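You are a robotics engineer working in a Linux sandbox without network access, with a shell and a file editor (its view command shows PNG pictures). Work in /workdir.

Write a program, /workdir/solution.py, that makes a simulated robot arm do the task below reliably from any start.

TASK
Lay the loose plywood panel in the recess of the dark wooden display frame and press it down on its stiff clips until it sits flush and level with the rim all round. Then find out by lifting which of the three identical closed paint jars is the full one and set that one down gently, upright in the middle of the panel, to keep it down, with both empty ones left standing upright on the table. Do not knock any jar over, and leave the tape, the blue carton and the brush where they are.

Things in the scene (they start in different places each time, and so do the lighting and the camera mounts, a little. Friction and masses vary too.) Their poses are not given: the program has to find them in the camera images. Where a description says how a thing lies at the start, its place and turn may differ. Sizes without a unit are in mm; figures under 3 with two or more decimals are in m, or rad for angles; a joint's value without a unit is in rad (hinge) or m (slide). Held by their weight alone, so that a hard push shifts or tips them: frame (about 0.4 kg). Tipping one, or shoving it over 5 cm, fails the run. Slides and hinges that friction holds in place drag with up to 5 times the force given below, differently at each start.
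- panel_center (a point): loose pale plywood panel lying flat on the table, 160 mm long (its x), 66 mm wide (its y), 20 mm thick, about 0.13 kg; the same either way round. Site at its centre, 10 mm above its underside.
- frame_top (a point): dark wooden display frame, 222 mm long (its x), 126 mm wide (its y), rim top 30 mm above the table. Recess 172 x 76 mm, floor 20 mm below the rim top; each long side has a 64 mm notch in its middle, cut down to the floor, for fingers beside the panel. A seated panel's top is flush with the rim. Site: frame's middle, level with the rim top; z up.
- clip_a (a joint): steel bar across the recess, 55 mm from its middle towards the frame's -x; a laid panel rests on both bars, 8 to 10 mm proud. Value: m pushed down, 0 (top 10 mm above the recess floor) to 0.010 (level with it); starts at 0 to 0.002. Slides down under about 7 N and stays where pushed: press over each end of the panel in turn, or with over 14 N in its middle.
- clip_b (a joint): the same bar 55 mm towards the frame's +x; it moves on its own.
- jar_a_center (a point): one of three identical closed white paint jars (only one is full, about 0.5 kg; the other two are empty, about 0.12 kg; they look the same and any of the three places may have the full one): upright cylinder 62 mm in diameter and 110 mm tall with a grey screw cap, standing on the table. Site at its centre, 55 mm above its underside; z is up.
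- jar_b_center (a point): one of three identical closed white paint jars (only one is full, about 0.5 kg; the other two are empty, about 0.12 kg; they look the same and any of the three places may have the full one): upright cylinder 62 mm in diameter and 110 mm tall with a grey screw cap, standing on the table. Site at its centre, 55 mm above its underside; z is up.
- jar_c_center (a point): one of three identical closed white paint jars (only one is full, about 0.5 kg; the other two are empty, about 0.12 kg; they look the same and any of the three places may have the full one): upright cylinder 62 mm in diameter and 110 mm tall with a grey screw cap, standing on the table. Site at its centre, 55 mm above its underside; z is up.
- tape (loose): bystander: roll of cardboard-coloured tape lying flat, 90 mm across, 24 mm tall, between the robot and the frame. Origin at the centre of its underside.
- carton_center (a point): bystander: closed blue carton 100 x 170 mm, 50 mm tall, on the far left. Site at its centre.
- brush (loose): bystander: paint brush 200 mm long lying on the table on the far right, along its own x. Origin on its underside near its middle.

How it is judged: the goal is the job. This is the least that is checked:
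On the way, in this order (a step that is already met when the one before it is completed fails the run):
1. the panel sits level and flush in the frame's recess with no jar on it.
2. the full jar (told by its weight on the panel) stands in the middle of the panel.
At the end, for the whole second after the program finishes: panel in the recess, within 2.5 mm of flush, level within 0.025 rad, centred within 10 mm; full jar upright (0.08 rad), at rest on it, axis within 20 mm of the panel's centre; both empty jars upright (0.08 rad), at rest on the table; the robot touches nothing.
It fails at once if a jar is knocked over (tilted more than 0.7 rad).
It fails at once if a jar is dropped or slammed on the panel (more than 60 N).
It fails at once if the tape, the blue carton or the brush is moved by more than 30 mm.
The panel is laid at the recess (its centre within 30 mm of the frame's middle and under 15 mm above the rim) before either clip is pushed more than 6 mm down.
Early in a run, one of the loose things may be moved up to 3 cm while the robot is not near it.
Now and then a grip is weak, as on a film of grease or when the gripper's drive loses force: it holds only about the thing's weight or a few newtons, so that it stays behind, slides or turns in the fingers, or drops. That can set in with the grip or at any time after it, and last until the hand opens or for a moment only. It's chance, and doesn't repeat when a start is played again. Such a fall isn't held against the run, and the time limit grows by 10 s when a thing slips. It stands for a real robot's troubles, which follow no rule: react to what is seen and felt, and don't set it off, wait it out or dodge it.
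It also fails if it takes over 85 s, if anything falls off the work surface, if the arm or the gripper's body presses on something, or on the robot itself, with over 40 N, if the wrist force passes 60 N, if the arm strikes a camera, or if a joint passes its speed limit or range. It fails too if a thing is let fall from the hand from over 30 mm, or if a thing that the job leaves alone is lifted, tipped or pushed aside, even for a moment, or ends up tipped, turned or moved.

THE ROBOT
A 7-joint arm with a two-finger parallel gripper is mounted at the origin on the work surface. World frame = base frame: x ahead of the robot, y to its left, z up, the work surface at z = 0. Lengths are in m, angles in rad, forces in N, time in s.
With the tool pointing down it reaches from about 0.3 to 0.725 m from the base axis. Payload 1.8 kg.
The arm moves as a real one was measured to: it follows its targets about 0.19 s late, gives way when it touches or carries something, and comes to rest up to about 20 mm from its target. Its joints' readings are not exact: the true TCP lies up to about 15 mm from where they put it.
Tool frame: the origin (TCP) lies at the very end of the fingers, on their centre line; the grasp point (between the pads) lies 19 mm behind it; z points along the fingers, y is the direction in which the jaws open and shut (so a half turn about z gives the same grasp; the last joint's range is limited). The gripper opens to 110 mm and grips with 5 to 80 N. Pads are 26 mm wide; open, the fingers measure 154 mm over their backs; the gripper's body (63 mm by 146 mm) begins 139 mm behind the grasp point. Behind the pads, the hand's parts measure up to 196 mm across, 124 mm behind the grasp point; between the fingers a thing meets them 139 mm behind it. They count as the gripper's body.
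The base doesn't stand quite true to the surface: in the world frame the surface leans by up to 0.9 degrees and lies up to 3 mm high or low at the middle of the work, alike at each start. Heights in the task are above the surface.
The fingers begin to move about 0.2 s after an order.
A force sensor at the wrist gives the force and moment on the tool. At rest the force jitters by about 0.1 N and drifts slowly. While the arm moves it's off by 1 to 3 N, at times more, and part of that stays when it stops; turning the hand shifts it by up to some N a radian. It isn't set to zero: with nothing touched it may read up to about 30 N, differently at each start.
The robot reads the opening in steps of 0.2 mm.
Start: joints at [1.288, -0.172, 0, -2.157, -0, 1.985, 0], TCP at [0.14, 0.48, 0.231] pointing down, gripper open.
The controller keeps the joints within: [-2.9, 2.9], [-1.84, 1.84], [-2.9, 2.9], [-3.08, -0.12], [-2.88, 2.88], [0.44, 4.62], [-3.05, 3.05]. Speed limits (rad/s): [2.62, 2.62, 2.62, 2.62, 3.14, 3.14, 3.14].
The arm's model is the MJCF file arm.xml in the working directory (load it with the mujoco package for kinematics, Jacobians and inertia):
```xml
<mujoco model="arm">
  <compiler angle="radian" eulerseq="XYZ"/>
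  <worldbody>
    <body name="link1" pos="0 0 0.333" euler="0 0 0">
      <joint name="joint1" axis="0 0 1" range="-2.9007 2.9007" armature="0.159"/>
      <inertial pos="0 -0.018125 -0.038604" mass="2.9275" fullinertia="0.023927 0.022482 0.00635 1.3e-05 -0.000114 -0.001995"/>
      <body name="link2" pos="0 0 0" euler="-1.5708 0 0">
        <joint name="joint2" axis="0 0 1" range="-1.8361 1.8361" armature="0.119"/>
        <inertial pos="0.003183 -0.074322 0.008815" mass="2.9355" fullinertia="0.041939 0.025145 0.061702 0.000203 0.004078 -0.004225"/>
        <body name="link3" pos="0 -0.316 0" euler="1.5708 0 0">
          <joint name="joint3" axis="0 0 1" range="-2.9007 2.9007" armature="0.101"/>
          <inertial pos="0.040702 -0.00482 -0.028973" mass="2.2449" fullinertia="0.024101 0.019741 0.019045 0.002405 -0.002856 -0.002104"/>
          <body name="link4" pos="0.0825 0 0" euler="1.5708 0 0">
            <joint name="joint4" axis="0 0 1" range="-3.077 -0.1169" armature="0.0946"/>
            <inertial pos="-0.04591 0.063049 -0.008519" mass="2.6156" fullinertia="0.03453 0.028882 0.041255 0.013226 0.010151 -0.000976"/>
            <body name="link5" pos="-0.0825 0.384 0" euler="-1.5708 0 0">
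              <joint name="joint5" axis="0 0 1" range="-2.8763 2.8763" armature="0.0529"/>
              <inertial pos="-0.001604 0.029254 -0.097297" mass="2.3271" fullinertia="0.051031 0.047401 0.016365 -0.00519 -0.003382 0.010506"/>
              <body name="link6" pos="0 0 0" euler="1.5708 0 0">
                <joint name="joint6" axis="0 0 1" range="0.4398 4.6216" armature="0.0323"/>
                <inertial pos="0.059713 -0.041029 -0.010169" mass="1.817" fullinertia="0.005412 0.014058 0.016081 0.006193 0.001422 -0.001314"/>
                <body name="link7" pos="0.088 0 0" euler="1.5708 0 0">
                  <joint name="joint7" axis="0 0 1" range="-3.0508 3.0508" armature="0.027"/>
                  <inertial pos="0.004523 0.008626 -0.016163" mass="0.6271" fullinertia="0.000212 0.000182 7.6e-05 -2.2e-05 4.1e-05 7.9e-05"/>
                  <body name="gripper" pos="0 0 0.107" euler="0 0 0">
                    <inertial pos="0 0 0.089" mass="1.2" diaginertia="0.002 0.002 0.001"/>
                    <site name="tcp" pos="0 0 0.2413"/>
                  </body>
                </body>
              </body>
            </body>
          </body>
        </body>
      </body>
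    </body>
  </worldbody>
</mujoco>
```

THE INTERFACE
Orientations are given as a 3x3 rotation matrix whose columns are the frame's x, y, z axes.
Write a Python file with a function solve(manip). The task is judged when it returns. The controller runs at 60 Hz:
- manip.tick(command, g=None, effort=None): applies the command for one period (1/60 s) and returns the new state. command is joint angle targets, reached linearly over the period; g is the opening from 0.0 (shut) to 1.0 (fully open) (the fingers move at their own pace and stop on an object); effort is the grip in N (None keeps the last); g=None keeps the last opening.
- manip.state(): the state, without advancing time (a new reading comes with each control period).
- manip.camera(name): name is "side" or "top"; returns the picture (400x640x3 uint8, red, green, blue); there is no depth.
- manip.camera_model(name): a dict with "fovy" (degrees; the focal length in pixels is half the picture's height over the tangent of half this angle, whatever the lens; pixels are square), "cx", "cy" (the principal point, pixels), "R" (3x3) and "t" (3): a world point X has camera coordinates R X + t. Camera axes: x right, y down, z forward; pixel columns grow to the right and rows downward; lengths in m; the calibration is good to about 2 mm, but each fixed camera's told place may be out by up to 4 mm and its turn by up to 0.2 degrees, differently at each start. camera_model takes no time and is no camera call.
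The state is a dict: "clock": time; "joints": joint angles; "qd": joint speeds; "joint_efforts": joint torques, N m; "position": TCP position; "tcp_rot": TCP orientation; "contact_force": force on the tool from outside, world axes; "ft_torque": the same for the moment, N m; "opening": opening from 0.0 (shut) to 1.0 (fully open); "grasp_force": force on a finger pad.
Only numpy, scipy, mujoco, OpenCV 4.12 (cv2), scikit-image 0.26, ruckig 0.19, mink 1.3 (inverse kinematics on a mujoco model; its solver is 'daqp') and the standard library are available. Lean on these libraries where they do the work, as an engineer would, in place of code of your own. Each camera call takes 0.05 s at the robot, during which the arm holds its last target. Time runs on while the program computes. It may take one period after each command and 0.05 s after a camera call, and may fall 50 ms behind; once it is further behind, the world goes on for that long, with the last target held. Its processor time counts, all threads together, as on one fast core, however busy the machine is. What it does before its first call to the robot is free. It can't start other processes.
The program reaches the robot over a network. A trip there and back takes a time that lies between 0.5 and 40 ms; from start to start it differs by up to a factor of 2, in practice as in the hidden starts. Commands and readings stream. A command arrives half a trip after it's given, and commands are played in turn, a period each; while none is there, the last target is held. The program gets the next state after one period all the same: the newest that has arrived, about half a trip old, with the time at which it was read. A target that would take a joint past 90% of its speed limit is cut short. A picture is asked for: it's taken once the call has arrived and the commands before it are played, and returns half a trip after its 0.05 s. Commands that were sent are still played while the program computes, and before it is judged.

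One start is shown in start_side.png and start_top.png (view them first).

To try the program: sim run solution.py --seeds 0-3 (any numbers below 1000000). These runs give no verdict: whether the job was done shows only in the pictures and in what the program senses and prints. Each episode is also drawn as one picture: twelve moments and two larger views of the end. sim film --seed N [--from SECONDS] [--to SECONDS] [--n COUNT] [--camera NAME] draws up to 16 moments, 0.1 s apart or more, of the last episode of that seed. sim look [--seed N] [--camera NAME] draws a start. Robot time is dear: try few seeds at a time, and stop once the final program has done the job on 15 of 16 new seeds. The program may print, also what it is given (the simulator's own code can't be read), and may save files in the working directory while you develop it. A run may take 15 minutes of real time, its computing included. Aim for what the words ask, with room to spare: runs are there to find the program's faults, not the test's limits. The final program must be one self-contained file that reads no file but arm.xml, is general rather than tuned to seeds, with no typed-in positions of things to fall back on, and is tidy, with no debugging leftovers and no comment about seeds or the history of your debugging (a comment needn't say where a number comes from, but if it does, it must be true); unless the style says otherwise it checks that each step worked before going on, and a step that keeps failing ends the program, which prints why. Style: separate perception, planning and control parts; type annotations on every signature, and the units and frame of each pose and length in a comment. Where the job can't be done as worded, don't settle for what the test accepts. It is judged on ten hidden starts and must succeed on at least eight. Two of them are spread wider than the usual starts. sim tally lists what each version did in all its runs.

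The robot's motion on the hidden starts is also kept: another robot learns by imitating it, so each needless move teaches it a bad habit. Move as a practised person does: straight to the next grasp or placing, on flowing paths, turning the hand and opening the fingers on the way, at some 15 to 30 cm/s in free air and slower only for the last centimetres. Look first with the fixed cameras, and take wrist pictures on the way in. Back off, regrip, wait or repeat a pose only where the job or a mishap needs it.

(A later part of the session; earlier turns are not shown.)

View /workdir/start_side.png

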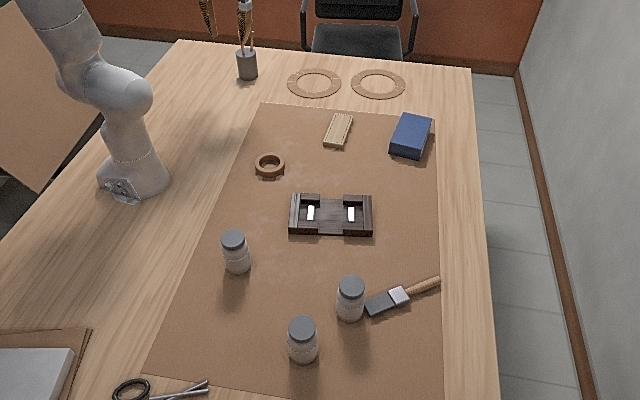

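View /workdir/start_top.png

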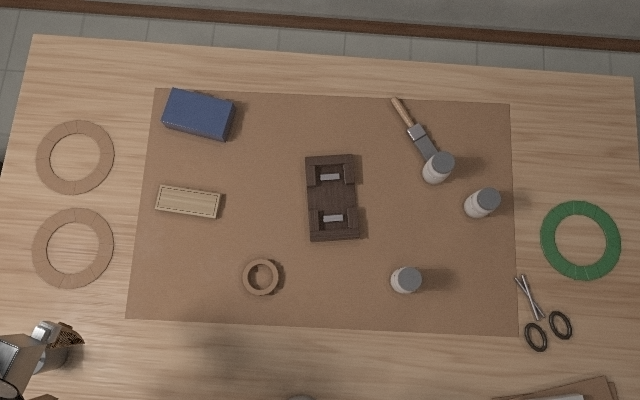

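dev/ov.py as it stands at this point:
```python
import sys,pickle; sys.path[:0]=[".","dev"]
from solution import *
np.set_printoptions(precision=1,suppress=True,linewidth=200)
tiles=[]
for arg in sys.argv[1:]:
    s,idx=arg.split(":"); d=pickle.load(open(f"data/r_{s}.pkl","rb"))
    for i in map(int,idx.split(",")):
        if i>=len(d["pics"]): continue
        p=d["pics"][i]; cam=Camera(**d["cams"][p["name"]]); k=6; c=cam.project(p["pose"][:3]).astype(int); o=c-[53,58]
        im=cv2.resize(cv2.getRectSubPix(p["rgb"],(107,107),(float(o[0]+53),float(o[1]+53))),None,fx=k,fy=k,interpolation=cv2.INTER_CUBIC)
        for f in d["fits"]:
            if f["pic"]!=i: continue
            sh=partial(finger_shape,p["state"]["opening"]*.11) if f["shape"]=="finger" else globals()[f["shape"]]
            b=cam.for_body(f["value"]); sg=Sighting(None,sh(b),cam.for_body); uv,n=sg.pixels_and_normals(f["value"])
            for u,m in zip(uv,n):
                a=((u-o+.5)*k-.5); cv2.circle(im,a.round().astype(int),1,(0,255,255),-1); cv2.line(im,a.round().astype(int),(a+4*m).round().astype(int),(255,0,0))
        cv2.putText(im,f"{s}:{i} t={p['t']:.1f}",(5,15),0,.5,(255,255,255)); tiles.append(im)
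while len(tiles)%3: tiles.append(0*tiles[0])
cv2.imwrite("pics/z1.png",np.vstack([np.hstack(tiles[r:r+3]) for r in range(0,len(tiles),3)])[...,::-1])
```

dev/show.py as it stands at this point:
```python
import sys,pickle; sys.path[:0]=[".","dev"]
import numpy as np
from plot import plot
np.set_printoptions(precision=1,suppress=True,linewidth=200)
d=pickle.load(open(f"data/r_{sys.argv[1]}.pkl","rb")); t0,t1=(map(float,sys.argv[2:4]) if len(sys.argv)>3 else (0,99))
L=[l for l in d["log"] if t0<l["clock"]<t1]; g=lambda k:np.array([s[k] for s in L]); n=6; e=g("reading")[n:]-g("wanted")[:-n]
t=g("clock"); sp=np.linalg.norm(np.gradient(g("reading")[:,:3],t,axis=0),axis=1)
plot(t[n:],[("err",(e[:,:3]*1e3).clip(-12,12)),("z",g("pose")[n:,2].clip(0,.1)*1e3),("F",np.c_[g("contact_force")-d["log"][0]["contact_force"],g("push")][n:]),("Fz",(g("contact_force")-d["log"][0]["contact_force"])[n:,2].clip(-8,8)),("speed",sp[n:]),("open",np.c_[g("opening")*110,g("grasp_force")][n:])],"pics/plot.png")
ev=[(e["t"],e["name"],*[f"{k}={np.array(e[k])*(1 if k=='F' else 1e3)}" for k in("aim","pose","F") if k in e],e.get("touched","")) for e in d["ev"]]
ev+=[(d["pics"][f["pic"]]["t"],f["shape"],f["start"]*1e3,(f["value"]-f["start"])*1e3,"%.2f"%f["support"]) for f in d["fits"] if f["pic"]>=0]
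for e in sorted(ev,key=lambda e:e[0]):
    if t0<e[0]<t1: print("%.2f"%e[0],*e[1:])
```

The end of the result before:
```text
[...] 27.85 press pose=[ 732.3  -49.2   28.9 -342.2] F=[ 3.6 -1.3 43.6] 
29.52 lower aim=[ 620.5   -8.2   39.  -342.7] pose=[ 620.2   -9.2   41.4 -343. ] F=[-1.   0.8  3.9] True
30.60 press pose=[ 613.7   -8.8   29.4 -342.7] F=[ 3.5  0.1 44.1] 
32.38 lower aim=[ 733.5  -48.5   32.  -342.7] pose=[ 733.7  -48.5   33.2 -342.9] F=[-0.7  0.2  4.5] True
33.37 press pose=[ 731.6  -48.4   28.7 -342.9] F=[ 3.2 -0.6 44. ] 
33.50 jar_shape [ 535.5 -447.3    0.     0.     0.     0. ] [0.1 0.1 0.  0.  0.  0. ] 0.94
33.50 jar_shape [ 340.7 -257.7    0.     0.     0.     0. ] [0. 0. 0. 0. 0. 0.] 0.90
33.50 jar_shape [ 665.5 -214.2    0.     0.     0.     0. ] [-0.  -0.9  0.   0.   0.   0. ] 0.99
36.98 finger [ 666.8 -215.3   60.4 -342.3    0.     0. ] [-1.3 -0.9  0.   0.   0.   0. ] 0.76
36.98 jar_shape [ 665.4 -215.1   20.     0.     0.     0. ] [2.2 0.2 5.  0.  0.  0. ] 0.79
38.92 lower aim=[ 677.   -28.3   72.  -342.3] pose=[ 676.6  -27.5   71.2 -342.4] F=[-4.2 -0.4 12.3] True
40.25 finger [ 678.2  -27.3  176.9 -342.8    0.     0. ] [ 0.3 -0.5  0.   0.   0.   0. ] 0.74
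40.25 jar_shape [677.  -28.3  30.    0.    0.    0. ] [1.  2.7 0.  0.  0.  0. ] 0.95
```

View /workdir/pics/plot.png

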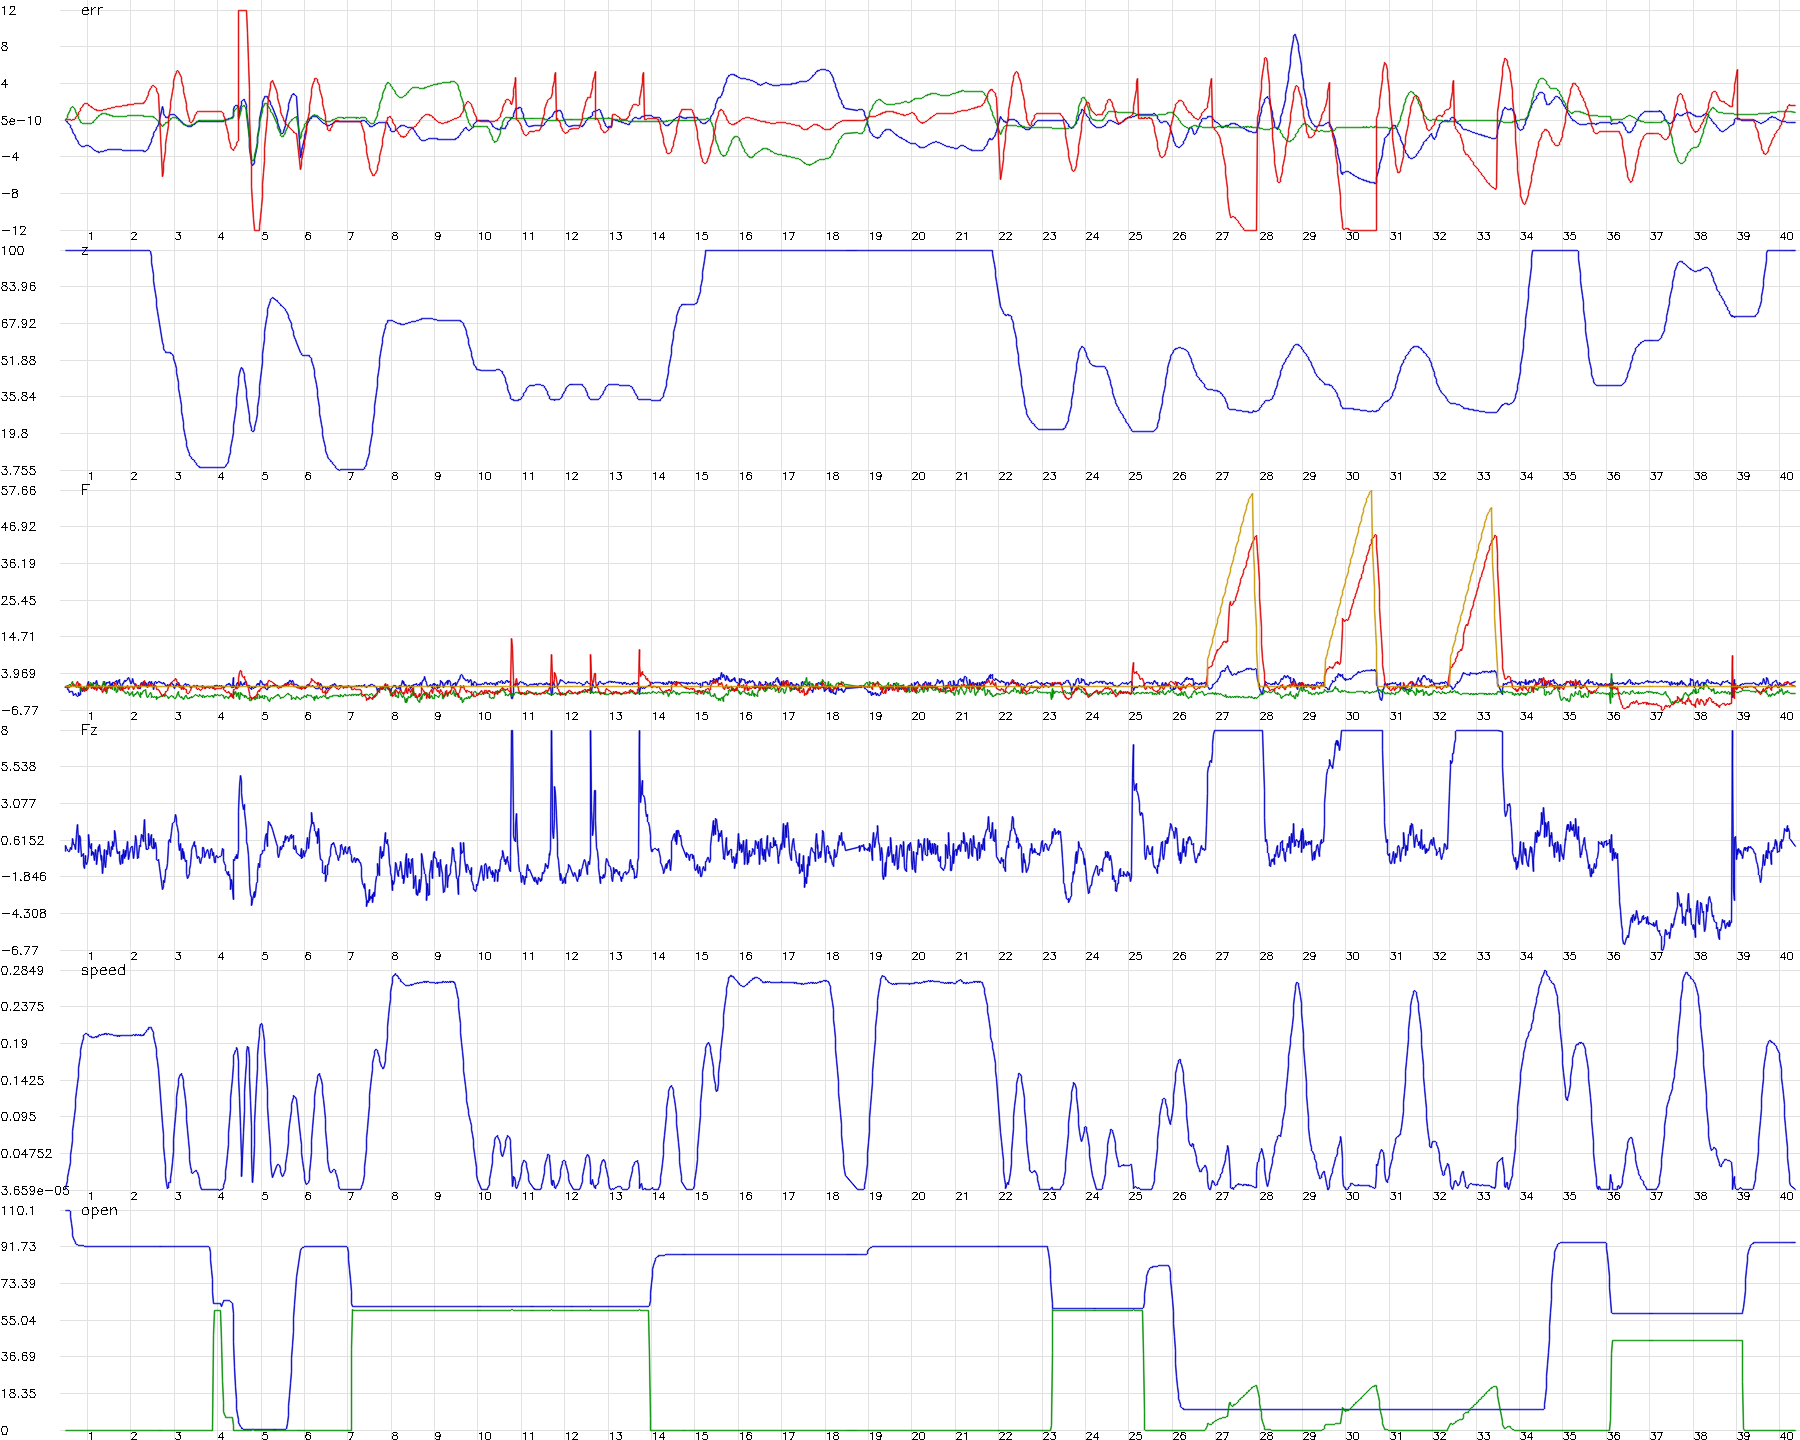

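```bash
cd /workdir; cat > dev/press.py <<'E'
import sys,pickle,numpy as np,cv2
tiles=[]
for s in sys.argv[1:]:
    d=pickle.load(open(f"data/r_{s}.pkl","rb")); im=np.full((450,470,3),255,np.uint8); P=[e for e in d["ev"] if e["name"]=="press"]
    z0=P[-1]["reading"][2]+7e-5*44
    for v in range(-2,16,2): cv2.line(im,(0,390-25*v),(470,390-25*v),(220,)*3); cv2.putText(im,str(v),(0,390-25*v),0,.4,0)
    for v in range(0,60,10): cv2.line(im,(30+8*v,0),(30+8*v,450),(220,)*3)
    for e,c in zip(P,[(255,0,0),(0,150,0),(0,0,255),(0,0,0),(0,0,0)]):
        t=[x for x in d["ev"] if x["name"]=="lower" and x["t"]<e["t"]][-1]["t"]
        L=[l for l in d["log"] if t-.15<l["clock"]<=e["t"]]
        cv2.polylines(im,[np.array([(30+8*l["F"][2],390-25e3*(l["reading"][2]+7e-5*l["F"][2]-z0)) for l in L]).astype(np.int32)],False,c)
    cv2.putText(im,s,(400,20),0,.6,0); tiles.append(im)
while len(tiles)%4: tiles.append(0*im)
cv2.imwrite("pics/plot.png",np.vstack([np.hstack(tiles[r:r+4]) for r in range(0,len(tiles),4)]))
E
python dev/press.py 0 1 2 3; python dev/ov.py 0:3,4,9 1:1,3,4
```

View /workdir/pics/plot.png

View /workdir/pics/z1.png

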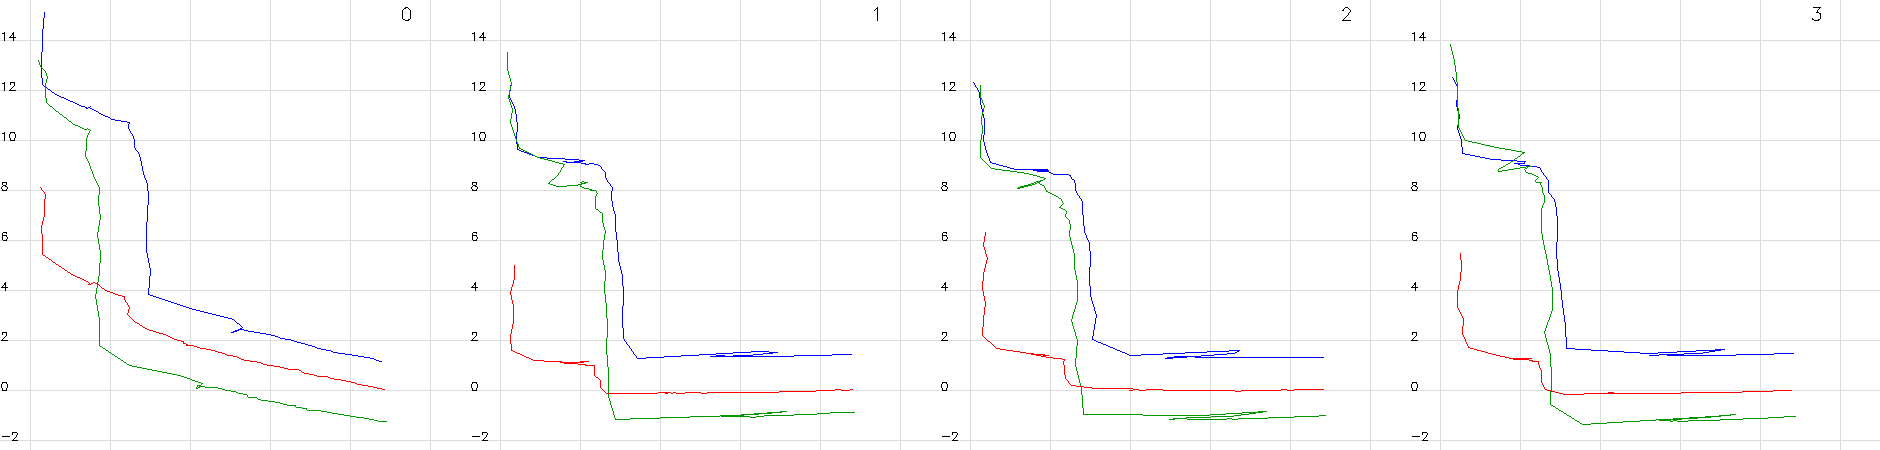

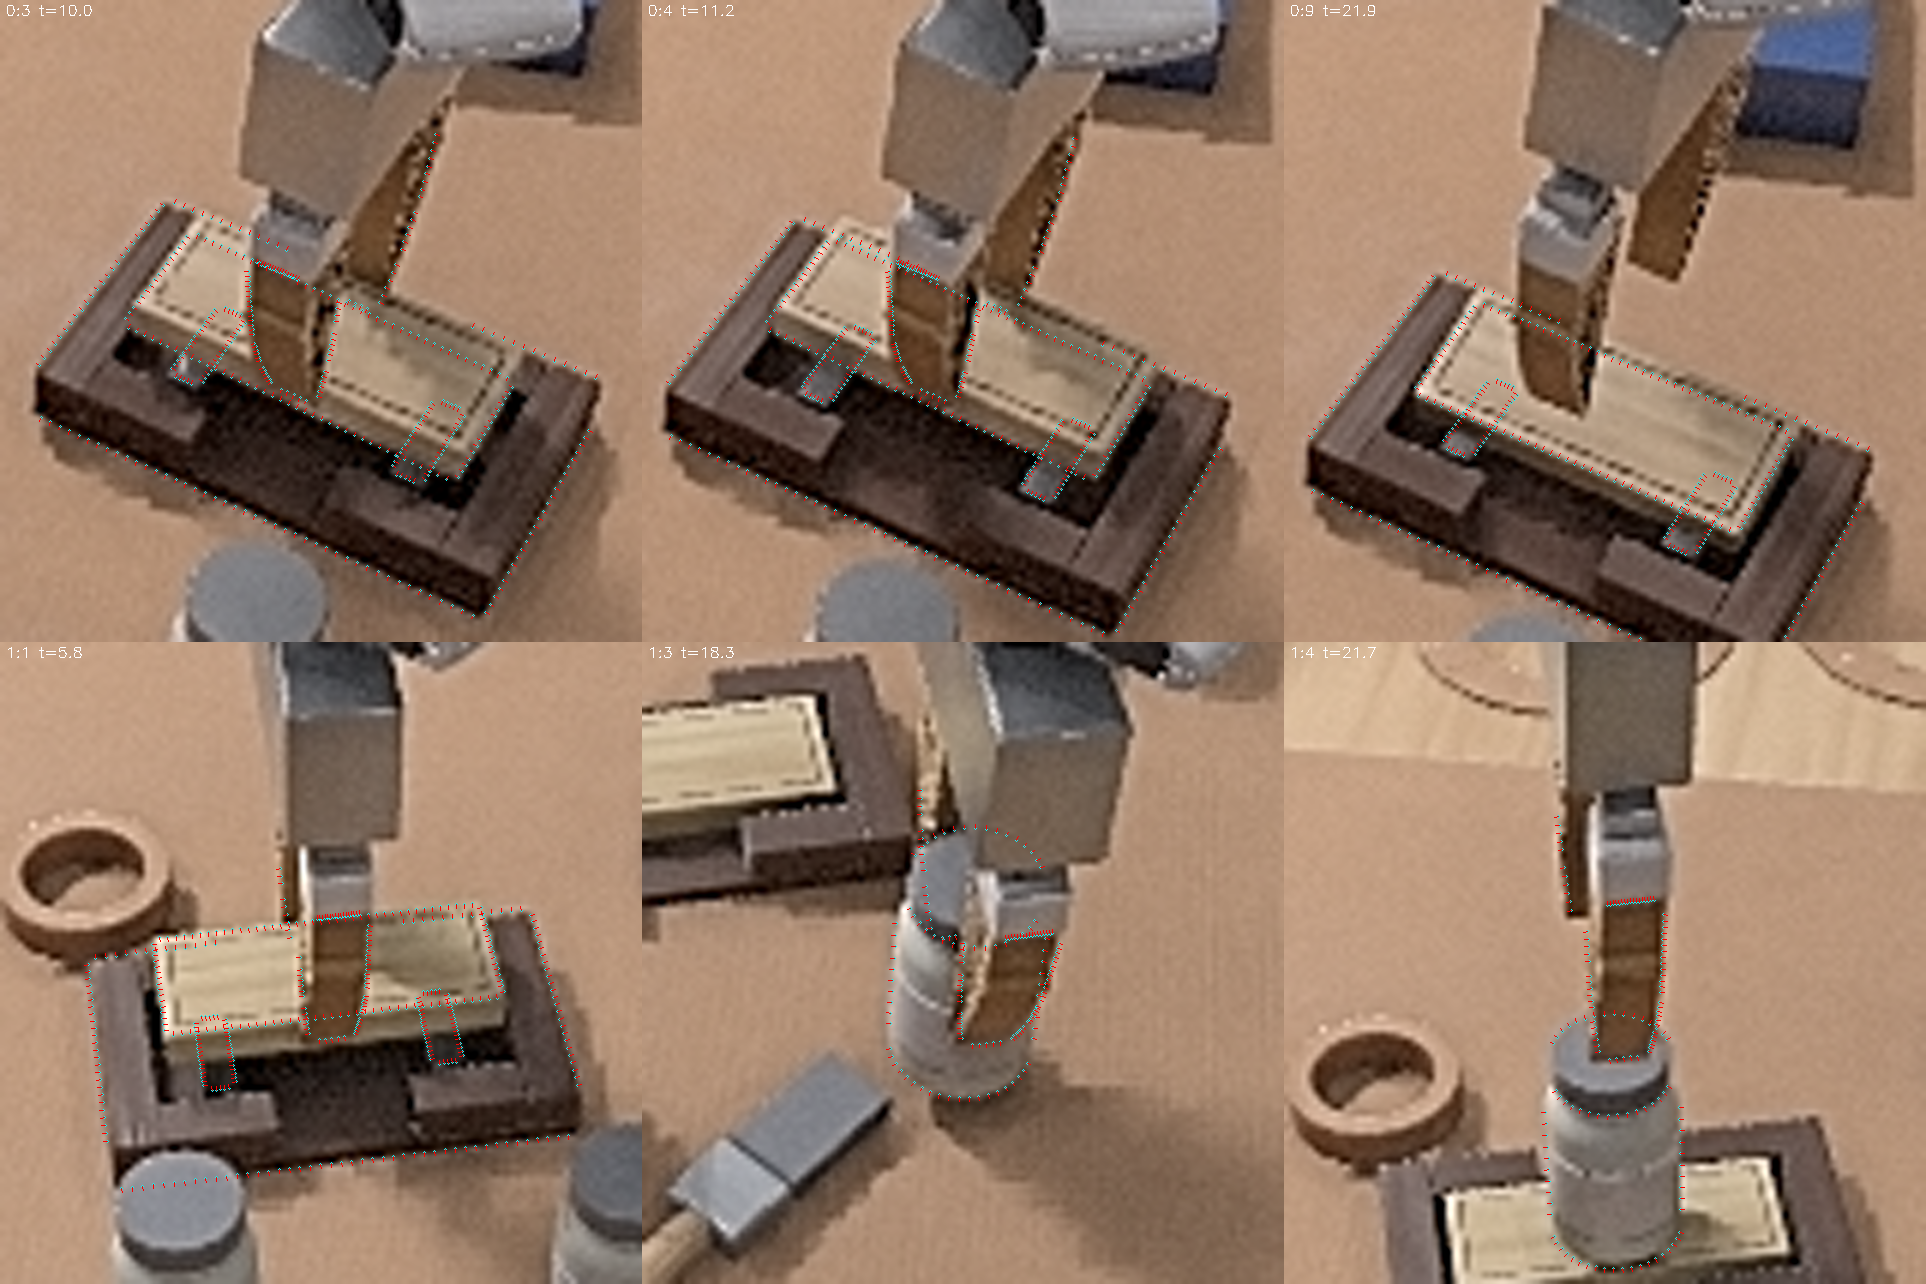

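```bash
cd /workdir; cp data/r_0.pkl data/old/b0.pkl; cp data/r_1.pkl data/old/b1.pkl; cp data/r_2.pkl data/old/b2.pkl; cp data/r_3.pkl data/old/b3.pkl
python dev/show.py 0 3.4 5.2 >/dev/null; sim film --seed 0 --from 3.8 --to 4.9 --n 12
```

View /workdir/pics/plot.png

```text
picture: /workdir/pics/part_0_0.png
```

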